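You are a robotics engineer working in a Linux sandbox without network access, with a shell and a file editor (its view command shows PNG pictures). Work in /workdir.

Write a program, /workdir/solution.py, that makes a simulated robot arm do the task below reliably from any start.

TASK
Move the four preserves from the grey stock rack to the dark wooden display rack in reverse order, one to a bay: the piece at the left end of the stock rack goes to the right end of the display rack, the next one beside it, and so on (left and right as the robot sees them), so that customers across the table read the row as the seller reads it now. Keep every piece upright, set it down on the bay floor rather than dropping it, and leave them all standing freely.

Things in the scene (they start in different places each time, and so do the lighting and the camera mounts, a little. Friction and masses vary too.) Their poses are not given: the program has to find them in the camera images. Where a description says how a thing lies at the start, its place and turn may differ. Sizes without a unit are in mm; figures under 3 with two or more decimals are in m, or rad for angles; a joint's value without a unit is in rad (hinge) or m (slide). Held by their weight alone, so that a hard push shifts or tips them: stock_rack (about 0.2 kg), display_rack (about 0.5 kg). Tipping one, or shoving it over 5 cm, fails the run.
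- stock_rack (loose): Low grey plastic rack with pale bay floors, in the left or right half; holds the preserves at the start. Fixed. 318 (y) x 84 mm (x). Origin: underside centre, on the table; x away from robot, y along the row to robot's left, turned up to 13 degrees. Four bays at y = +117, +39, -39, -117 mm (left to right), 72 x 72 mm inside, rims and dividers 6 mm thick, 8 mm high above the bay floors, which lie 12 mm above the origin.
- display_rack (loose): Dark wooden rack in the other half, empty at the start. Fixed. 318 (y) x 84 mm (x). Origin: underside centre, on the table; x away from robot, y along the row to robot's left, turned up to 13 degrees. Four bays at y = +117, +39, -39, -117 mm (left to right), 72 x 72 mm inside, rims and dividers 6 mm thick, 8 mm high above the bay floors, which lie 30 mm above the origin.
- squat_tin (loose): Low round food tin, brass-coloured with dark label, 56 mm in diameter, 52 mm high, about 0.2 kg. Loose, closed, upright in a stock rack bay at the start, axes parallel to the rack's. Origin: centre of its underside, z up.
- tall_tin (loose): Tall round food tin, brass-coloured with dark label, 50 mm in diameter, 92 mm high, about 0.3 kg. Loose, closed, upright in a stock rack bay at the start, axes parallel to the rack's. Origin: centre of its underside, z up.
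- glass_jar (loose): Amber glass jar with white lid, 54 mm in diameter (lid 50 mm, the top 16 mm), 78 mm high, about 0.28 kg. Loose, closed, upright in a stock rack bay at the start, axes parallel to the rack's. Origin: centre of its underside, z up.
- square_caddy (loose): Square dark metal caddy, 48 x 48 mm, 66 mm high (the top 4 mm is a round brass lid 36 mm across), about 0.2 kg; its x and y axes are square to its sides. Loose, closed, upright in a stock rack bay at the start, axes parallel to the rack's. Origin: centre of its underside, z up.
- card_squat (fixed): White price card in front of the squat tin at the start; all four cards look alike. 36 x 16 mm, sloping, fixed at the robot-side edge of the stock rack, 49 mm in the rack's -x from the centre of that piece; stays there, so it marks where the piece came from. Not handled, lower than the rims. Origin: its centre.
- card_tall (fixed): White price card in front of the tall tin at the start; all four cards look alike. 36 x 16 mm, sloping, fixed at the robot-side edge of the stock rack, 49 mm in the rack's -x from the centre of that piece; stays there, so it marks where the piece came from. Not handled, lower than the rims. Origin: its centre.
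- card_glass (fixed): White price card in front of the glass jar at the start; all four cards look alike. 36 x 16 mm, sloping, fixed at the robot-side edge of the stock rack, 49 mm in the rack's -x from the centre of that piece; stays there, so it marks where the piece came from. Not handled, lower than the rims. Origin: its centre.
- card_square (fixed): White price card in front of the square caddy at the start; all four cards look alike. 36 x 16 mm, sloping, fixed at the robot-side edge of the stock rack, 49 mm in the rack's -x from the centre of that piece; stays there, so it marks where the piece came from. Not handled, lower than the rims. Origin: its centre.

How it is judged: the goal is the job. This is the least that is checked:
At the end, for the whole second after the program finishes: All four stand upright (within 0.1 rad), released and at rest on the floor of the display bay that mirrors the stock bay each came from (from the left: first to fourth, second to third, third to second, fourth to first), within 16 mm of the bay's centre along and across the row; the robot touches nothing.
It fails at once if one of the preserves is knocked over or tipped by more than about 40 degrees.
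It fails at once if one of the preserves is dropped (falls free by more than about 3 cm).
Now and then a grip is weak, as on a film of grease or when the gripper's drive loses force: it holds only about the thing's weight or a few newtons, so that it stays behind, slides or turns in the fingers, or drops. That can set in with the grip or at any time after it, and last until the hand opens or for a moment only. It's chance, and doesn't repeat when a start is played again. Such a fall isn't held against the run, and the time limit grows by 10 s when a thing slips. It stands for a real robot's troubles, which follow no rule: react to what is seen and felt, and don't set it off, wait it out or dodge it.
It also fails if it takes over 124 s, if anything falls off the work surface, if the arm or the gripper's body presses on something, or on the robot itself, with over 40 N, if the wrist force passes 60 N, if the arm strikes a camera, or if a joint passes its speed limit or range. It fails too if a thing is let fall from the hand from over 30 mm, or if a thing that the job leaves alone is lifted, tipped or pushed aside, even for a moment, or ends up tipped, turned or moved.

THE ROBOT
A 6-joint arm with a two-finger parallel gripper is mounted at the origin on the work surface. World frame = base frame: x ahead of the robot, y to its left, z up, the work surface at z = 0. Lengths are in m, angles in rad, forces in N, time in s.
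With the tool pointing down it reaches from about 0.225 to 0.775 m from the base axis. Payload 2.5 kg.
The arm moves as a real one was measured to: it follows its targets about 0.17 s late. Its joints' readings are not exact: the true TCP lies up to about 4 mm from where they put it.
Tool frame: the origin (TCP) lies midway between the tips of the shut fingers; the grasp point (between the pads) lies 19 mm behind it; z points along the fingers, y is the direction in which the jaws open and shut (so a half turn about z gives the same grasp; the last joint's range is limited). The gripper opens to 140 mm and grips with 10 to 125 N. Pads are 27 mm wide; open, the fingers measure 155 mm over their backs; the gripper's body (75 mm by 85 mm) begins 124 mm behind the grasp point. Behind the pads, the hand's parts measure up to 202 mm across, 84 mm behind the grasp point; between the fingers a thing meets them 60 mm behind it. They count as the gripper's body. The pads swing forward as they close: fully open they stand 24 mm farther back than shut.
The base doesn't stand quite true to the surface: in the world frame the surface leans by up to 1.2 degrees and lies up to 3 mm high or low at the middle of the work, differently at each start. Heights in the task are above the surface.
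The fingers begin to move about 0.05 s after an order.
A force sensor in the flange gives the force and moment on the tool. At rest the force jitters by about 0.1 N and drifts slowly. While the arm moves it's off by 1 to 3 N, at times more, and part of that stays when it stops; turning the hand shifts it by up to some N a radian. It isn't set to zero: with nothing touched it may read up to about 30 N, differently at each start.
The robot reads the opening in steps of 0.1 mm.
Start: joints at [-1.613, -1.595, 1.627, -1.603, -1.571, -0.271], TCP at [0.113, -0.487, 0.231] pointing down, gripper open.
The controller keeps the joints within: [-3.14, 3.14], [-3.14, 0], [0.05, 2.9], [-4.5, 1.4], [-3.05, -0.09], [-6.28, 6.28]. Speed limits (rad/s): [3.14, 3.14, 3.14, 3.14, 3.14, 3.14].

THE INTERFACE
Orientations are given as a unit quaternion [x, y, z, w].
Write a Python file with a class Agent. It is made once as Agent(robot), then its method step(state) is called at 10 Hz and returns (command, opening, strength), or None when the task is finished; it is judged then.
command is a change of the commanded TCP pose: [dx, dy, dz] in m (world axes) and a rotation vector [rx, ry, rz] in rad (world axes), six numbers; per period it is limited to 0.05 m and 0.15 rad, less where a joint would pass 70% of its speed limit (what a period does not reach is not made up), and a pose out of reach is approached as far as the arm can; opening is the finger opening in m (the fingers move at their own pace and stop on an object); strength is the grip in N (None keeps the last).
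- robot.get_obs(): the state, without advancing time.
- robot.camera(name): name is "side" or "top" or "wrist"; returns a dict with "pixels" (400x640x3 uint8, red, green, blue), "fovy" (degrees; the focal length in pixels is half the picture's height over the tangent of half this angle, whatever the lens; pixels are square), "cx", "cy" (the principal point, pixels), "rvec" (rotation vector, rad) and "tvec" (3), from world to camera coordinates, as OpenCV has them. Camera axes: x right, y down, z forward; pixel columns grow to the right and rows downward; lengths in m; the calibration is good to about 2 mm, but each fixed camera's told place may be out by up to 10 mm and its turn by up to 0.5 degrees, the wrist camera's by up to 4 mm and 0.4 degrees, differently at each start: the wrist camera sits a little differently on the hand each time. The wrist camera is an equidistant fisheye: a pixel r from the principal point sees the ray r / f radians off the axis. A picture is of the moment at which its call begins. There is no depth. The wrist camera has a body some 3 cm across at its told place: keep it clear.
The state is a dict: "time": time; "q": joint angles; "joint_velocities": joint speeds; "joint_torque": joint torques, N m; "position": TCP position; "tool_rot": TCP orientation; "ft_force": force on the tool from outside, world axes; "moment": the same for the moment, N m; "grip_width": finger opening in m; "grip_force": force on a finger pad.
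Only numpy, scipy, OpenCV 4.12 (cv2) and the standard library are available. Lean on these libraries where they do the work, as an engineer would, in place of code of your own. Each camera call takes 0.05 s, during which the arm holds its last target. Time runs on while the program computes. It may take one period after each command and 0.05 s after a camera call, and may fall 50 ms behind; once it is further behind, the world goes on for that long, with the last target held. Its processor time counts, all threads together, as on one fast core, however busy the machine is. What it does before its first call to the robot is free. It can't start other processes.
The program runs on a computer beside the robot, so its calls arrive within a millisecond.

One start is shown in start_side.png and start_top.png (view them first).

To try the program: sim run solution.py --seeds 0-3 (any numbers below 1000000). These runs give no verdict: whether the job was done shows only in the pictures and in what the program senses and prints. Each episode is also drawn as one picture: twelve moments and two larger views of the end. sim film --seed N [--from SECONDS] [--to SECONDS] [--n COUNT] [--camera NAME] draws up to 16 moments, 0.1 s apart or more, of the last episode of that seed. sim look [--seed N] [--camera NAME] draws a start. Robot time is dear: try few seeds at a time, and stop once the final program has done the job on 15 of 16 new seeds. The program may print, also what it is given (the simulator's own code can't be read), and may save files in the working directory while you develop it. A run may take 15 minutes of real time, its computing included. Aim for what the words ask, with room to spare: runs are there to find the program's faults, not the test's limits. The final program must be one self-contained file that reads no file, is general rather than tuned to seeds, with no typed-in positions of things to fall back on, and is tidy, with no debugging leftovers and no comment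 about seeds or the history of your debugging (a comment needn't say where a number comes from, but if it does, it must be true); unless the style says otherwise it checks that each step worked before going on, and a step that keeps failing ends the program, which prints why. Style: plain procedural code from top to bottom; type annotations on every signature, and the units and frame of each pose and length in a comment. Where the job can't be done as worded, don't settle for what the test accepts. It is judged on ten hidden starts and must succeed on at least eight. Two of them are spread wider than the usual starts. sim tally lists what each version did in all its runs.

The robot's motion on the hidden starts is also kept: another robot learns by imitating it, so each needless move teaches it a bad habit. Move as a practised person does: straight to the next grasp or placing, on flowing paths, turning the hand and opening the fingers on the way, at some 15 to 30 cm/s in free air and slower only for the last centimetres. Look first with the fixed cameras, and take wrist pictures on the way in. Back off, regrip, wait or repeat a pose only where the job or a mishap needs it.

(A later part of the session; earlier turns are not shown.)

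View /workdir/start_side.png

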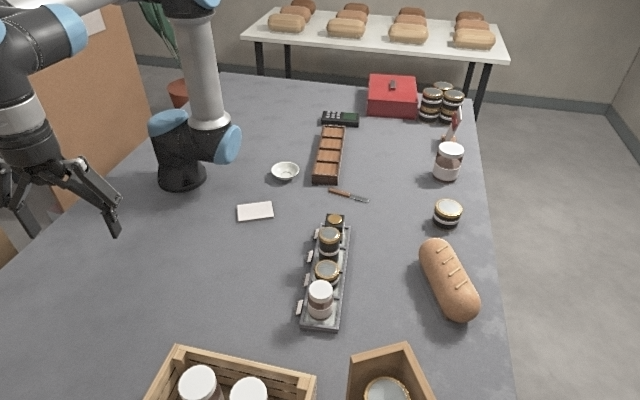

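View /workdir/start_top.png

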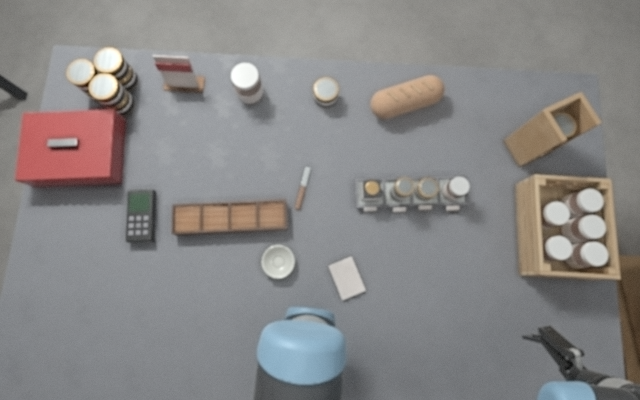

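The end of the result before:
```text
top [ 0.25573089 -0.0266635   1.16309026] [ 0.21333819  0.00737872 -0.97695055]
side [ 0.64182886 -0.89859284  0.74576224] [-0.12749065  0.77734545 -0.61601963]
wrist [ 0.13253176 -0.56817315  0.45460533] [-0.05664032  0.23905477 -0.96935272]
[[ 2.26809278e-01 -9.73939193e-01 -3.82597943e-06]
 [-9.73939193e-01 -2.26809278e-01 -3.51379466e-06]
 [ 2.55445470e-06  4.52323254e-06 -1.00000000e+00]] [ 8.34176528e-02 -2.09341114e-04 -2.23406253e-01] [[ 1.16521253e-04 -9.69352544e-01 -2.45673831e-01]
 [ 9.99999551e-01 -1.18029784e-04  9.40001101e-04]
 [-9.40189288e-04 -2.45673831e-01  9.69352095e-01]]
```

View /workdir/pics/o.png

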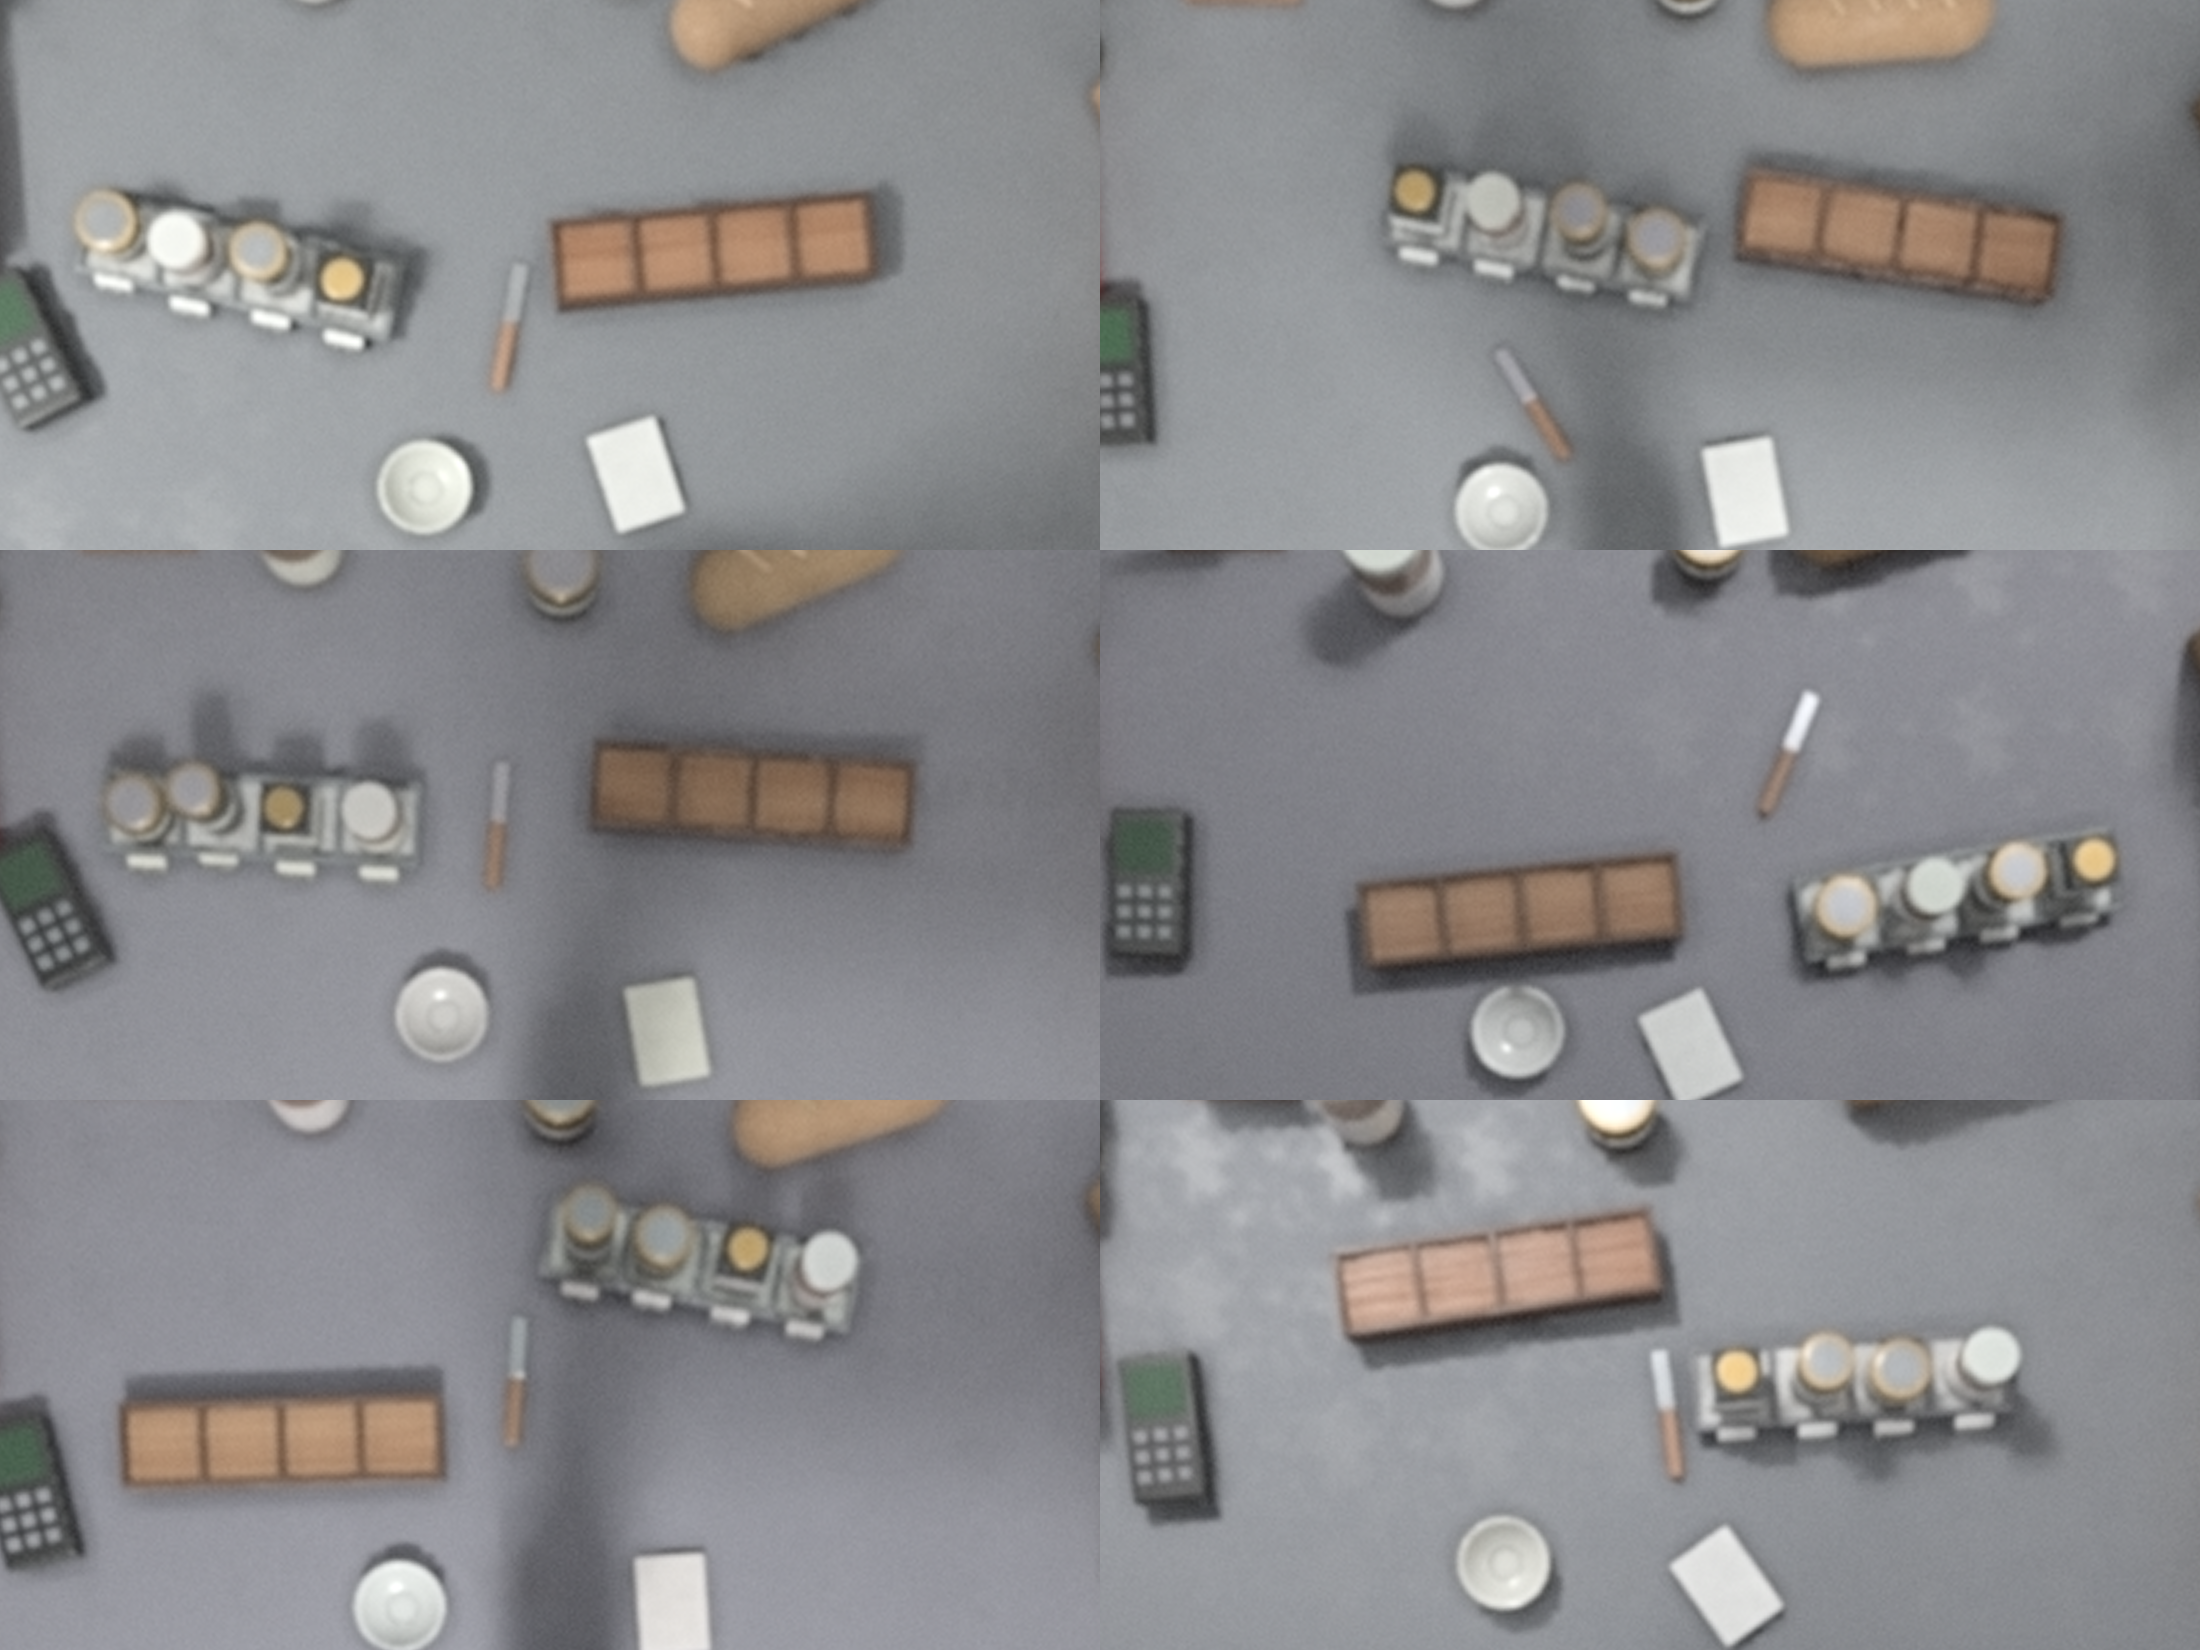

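```bash
cd /workdir; cat > dev/coarse.py <<'E'
import pickle,cv2,numpy as np,time,sys
from scipy.spatial.transform import Rotation as R
cv2.setNumThreads(1)
RES=0.004
XS=np.arange(0.22,0.82,RES); YS=np.arange(-0.6,0.6,RES)
def ortho(c,z):
    X,Y=np.meshgrid(XS,YS,indexing='ij')
    P=np.stack([X,Y,X*0+z],-1)@R.from_rotvec(c['rvec']).as_matrix().T+c['tvec']
    f=200/np.tan(np.radians(c['fovy'])/2)
    return cv2.remap(c['pixels'],(f*P[...,0]/P[...,2]+c['cx']).astype('f4'),(f*P[...,1]/P[...,2]+c['cy']).astype('f4'),cv2.INTER_LINEAR,borderMode=cv2.BORDER_REPLICATE).astype('f4')
def search(feat,half,off,mask=None):
    gx,gy=np.meshgrid(np.arange(-26,27)*RES,np.arange(-48,49)*RES,indexing='ij')
    best=[]
    for a in np.radians(np.arange(-24,25,2)):
        u=gx*np.cos(a)+gy*np.sin(a)-off; v=-gx*np.sin(a)+gy*np.cos(a)
        d=np.maximum(abs(u)-half[0],abs(v)-half[1])
        ins=np.clip(0.5-d/RES,0,1); ring=np.clip(0.5-(d-0.016)/RES,0,1)-ins
        k=(ins/ins.sum()-ring/ring.sum()).astype('f4')
        s=cv2.filter2D(feat,-1,k)
        if mask is not None: s=s*mask
        i,j=np.unravel_index(s.argmax(),s.shape)
        best.append((s[i,j],XS[i],YS[j],a))
    return np.array(max(best))
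def find(c):
    im=ortho(c,0.03)
    warm=(im[...,0]-im[...,2])/im.sum(-1)
    warm=np.clip((warm-np.median(warm))/0.08,0,1).astype('f4')
    d=search(warm,(0.044,0.160),0)
    L=np.log(im.mean(-1)+10)
    g=cv2.morphologyEx(L,cv2.MORPH_GRADIENT,np.ones((3,3)))
    busy=np.clip(g/0.3,0,1).astype('f4')
    X,Y=np.meshgrid(XS,YS,indexing='ij')
    s=search(busy,(0.052,0.163),-0.002,(Y*np.sign(d[2])<0))
    return d,s
if __name__=='__main__':
  out=[]
  for sd in range(24):
    c=pickle.load(open(f'data/s{sd}.pkl','rb'))['top']
    t=time.process_time(); d,s=find(c); print(sd,d.round(3),s.round(3),round(time.process_time()-t,3))
    im=cv2.resize(ortho(c,0.03).astype('u1'),None,fx=2,fy=2)[:,:,::-1].copy()
    for r in (d,s):
        p=np.array([[.042,.159],[.042,-.159],[-.042,-.159],[-.042,.159]])@np.array([[np.cos(r[3]),np.sin(r[3])],[-np.sin(r[3]),np.cos(r[3])]])+r[1:3]
        cv2.polylines(im,[np.round(np.c_[(p[:,1]-YS[0])/RES*2+.5,(p[:,0]-XS[0])/RES*2+.5]).astype('i4')],True,(0,255,0))
    out.append(im[::-1,::-1])
  cv2.imwrite('pics/o.png',np.vstack([np.hstack(out[i*4:i*4+4]) for i in range(6)]))
E
python3 dev/coarse.py
```

View /workdir/pics/o.png

```text
0 [ 0.772  0.548 -0.164  0.105] [0.39  0.416 0.596 0.   ] 0.186
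1 [ 0.745  0.62   0.324 -0.035] [ 0.308  0.484 -0.112  0.175] 0.111
2 [ 0.708  0.652 -0.14  -0.209] [ 0.481  0.492  0.204 -0.175] 0.112
3 [ 0.793  0.476  0.272 -0.14 ] [ 0.384  0.48  -0.116 -0.07 ] 0.106
4 [ 0.728  0.564 -0.248 -0.14 ] [ 0.386  0.564  0.108 -0.175] 0.107
5 [ 0.777  0.556  0.332 -0.209] [ 0.401  0.572 -0.108 -0.14 ] 0.109
6 [ 0.769  0.552 -0.2   -0.07 ] [ 0.357  0.524  0.28  -0.035] 0.112
7 [0.6   0.616 0.336 0.14 ] [ 0.42   0.552 -0.152 -0.14 ] 0.111
8 [ 0.682  0.604 -0.212 -0.07 ] [0.354 0.448 0.32  0.14 ] 0.112
9 [0.725 0.672 0.224 0.175] [ 0.458  0.524 -0.304  0.14 ] 0.114
10 [ 0.803  0.484 -0.28   0.14 ] [0.364 0.4   0.584 0.   ] 0.109
11 [ 0.729  0.548 -0.264 -0.175] [0.357 0.372 0.596 0.   ] 0.109
12 [ 0.786  0.56   0.328 -0.175] [ 0.417  0.568 -0.272 -0.244] 0.11
13 [ 0.805  0.464  0.2   -0.209] [ 0.442  0.46  -0.2   -0.105] 0.108
14 [0.815 0.436 0.128 0.105] [ 0.411  0.44  -0.292  0.175] 0.111
15 [ 0.794  0.46  -0.28  -0.07 ] [ 0.388  0.46   0.192 -0.209] 0.113
16 [0.778 0.424 0.116 0.14 ] [ 0.427  0.588 -0.268 -0.105] 0.11
17 [ 0.809  0.436 -0.24   0.035] [ 0.356  0.48   0.12  -0.035] 0.109
18 [0.762 0.456 0.268 0.035] [ 0.341  0.62  -0.16   0.   ] 0.107
19 [0.741 0.628 0.268 0.035] [ 0.446  0.544 -0.076 -0.209] 0.111
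20 [0.79  0.44  0.192 0.209] [ 0.352  0.48  -0.164  0.035] 0.109
21 [ 0.729  0.612 -0.084 -0.175] [ 0.359  0.476  0.2   -0.175] 0.108
22 [0.734 0.62  0.148 0.14 ] [ 0.355  0.48  -0.208  0.035] 0.108
23 [ 0.698  0.648 -0.256 -0.14 ] [ 0.421  0.56   0.208 -0.175] 0.109
```

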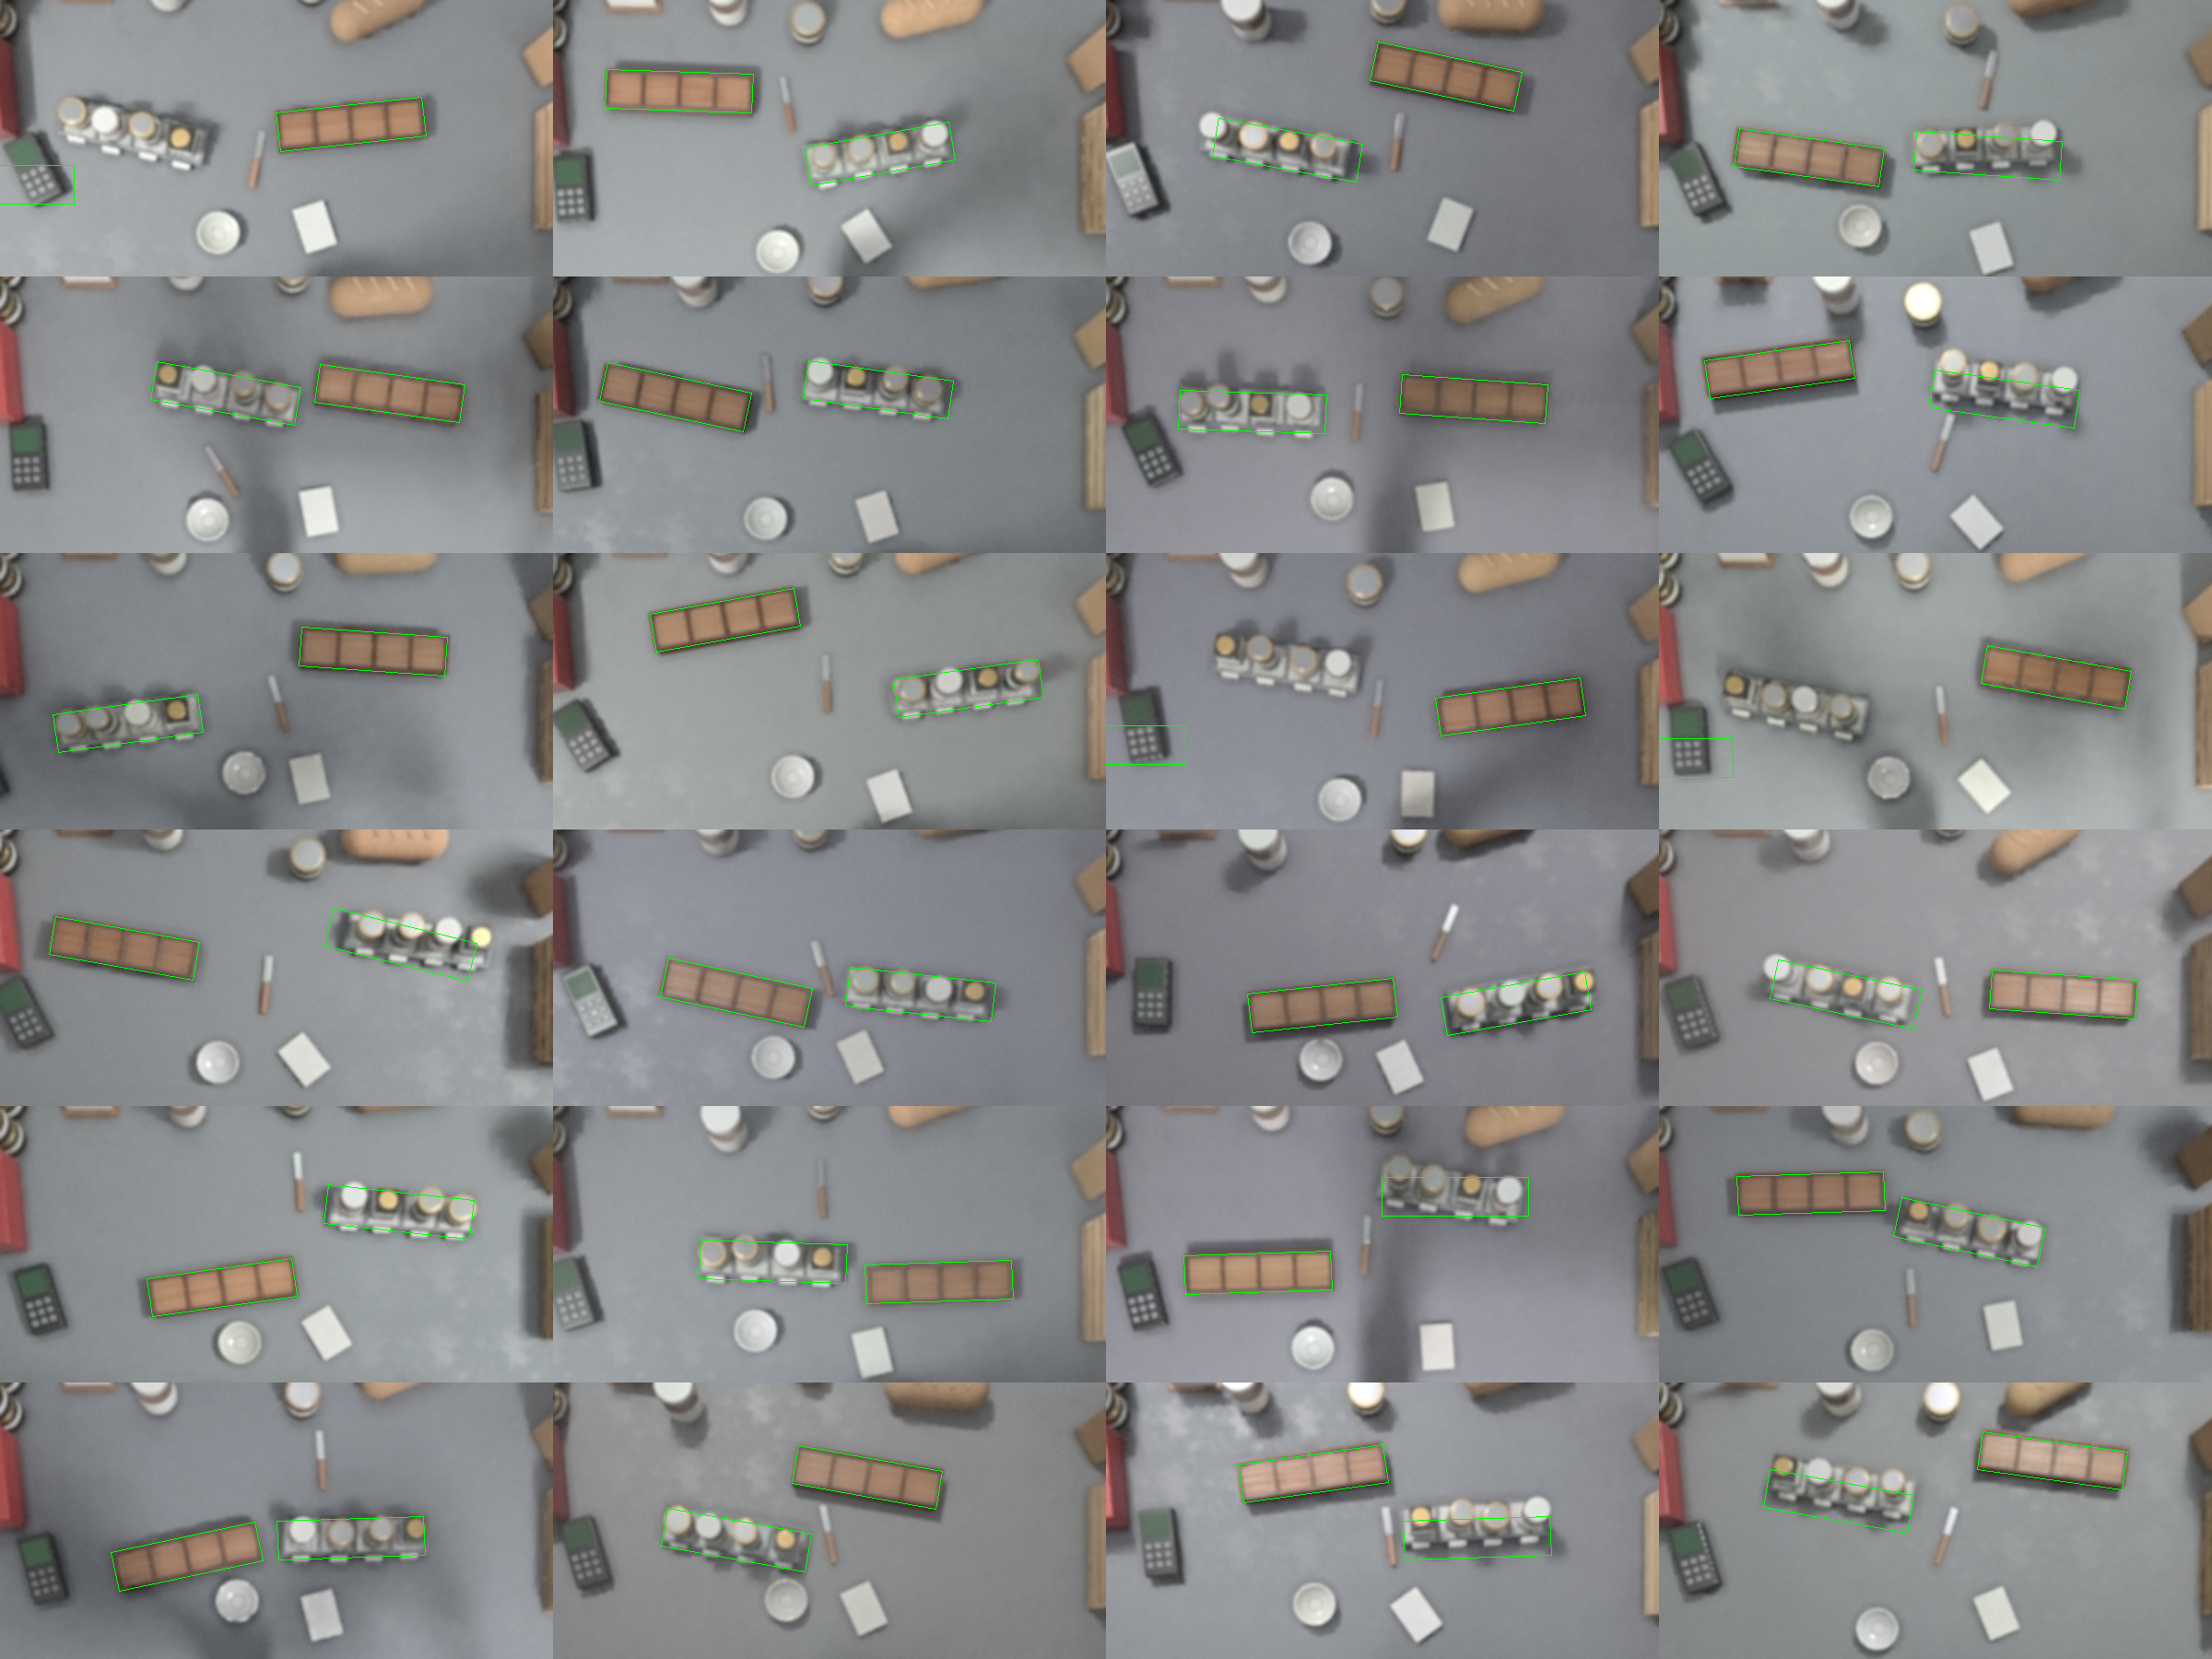

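```bash
cd /workdir; cat > dev/probe1.py <<'E'
import pickle, os, time
import numpy as np
from scipy.spatial.transform import Rotation as R
exec(open('/workdir/dev/coarse.py').read().split("if __name__")[0])
class Agent:
    def __init__(self, robot):
        self.r=robot; self.g=None; self.log=[]
    def run(self):
        top=self.r.camera('top'); d,s=find(top)
        a,b=sorted([d,s],key=lambda r:r[2])
        p=self.s['position'].copy(); Q=R.from_quat(self.s['tool_rot'])
        def at(r,v,z): return np.array([r[1]-v*np.sin(r[3]),r[2]+v*np.cos(r[3]),z]),r[3]
        for (g,yaw),n,op in [(at(a,-0.117,0.2),18,.09),(at(a,0.117,0.15),10,.09),(at(b,-0.117,0.2),10,.09),(at(b,0.117,0.14),10,.055)]:
            Rg=R.from_euler('z',yaw)*R.from_matrix([[0,-1,0],[-1,0,0],[0,0,-1]])
            dr=(Rg*Q.inv()).as_rotvec(); dp=g-p
            S=lambda t:t*t*(3-2*t)
            for i in range(n):
                w=S((i+1)/n)-S(i/n)
                if i%2: self.log.append((self.r.get_obs(),self.r.camera('wrist')))
                yield np.r_[dp*w,dr*w],op,30
            p=g;Q=Rg
        for i in range(5): yield np.zeros(6),0.055,30
        self.log.append((self.r.get_obs(),self.r.camera('wrist')))
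        pickle.dump(dict(top=top,log=self.log,d=d,s=s),open('/workdir/data/sweep.pkl','wb'))
    def step(self,s):
        self.s=s
        if self.g is None: self.g=self.run()
        return next(self.g,None)
E
for s in 6 14 22 18; do sim run dev/probe1.py --seeds $s; mv data/sweep.pkl data/w$s.pkl; done
cat > dev/m2.py <<'E'
import pickle,cv2,numpy as np
ims=[]
for s in (6,14,22,18):
    L=pickle.load(open(f'data/w{s}.pkl','rb'))['log']
    ims.append(np.hstack([L[i][1]['pixels'][:,:,::-1] for i in (9,14,19)]))
cv2.imwrite('pics/o.png',np.vstack(ims))
for o,c in L: print(round(o['time'],2),o['position'].round(3),o['ft_force'].round(1),o['grip_width'])
E
python3 dev/m2.py
```

View /workdir/pics/o.png

```text
seed 6: ran (7.96 s, 0.06 s of it while the program computed)
  peaks (forces smoothed over 0.04 s; joint_speed as a share of its limit): {'wrist_N': 1.83, 'joint_speed': 0.29}
seed 6 drawn, picture: /workdir/pics/film_27_6.png
1 run
seed 14: ran (7.96 s, 0.06 s of it while the program computed)
  peaks (forces smoothed over 0.04 s; joint_speed as a share of its limit): {'wrist_N': 1.71, 'joint_speed': 0.23}
seed 14 drawn, picture: /workdir/pics/film_28_14.png
1 run
seed 22: ran (7.97 s, 0.07 s of it while the program computed)
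  peaks (forces smoothed over 0.04 s; joint_speed as a share of its limit): {'wrist_N': 1.73, 'joint_speed': 0.24}
seed 22 drawn, picture: /workdir/pics/film_29_22.png
1 run
seed 18: ran (7.97 s, 0.07 s of it while the program computed)
  peaks (forces smoothed over 0.04 s; joint_speed as a share of its limit): {'wrist_N': 2.15, 'joint_speed': 0.31}
seed 18 drawn, picture: /workdir/pics/film_30_18.png
1 run
0.22 [ 0.114 -0.487  0.231] [-4.  -5.3 -0.5] 0.13013
0.47 [ 0.126 -0.482  0.23 ] [-5.1 -5.5  1.3] 0.08998
0.72 [ 0.166 -0.466  0.228] [-3.7 -6.  -0.2] 0.08998
0.97 [ 0.229 -0.44   0.224] [-5.1 -6.8  0.8] 0.08998
1.22 [ 0.306 -0.409  0.22 ] [-3.3 -5.4  1.5] 0.08998
1.47 [ 0.389 -0.374  0.215] [-3.8 -4.7 -0.3] 0.08998
1.72 [ 0.47  -0.341  0.21 ] [-4.5 -5.3  1.5] 0.08998
1.97 [ 0.54  -0.311  0.205] [-2.6 -6.2  1.4] 0.08998
2.22 [ 0.592 -0.289  0.202] [-4.2 -5.9  0.5] 0.08998
2.47 [ 0.616 -0.278  0.2  ] [-3.4 -5.2  0.9] 0.08998
2.72 [ 0.62  -0.259  0.196] [-2.3 -7.1  0.4] 0.08998
2.97 [ 0.621 -0.209  0.185] [-2.8 -7.3  1.1] 0.08998
3.22 [ 0.621 -0.142  0.171] [-3.2 -6.3  1.4] 0.08998
3.47 [ 0.62  -0.081  0.158] [-3.1 -4.2  0.5] 0.08998
3.72 [ 0.62  -0.048  0.151] [-2.7 -4.6  0.3] 0.08998
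3.97 [ 0.608 -0.028  0.154] [-2.6 -7.  -0.2] 0.08998
4.22 [0.574 0.014 0.165] [-0.6 -6.5 -1.2] 0.08998
4.47 [0.528 0.07  0.179] [-3.3 -6.  -0.5] 0.08998
4.72 [0.487 0.12  0.192] [-3.  -5.8 -0.5] 0.08998
4.97 [0.464 0.147 0.199] [-2.9 -5.6  0.4] 0.08008
5.22 [0.46  0.169 0.195] [-2.  -7.7  0.2] 0.055
5.47 [0.459 0.219 0.183] [-3.4 -5.8  0. ] 0.055
5.72 [0.456 0.286 0.166] [-2.6 -7.   1.1] 0.055
5.97 [0.454 0.347 0.15 ] [-3.7 -5.   0.9] 0.055
6.62 [0.452 0.385 0.14 ] [-2.9 -5.6  0.6] 0.055
```

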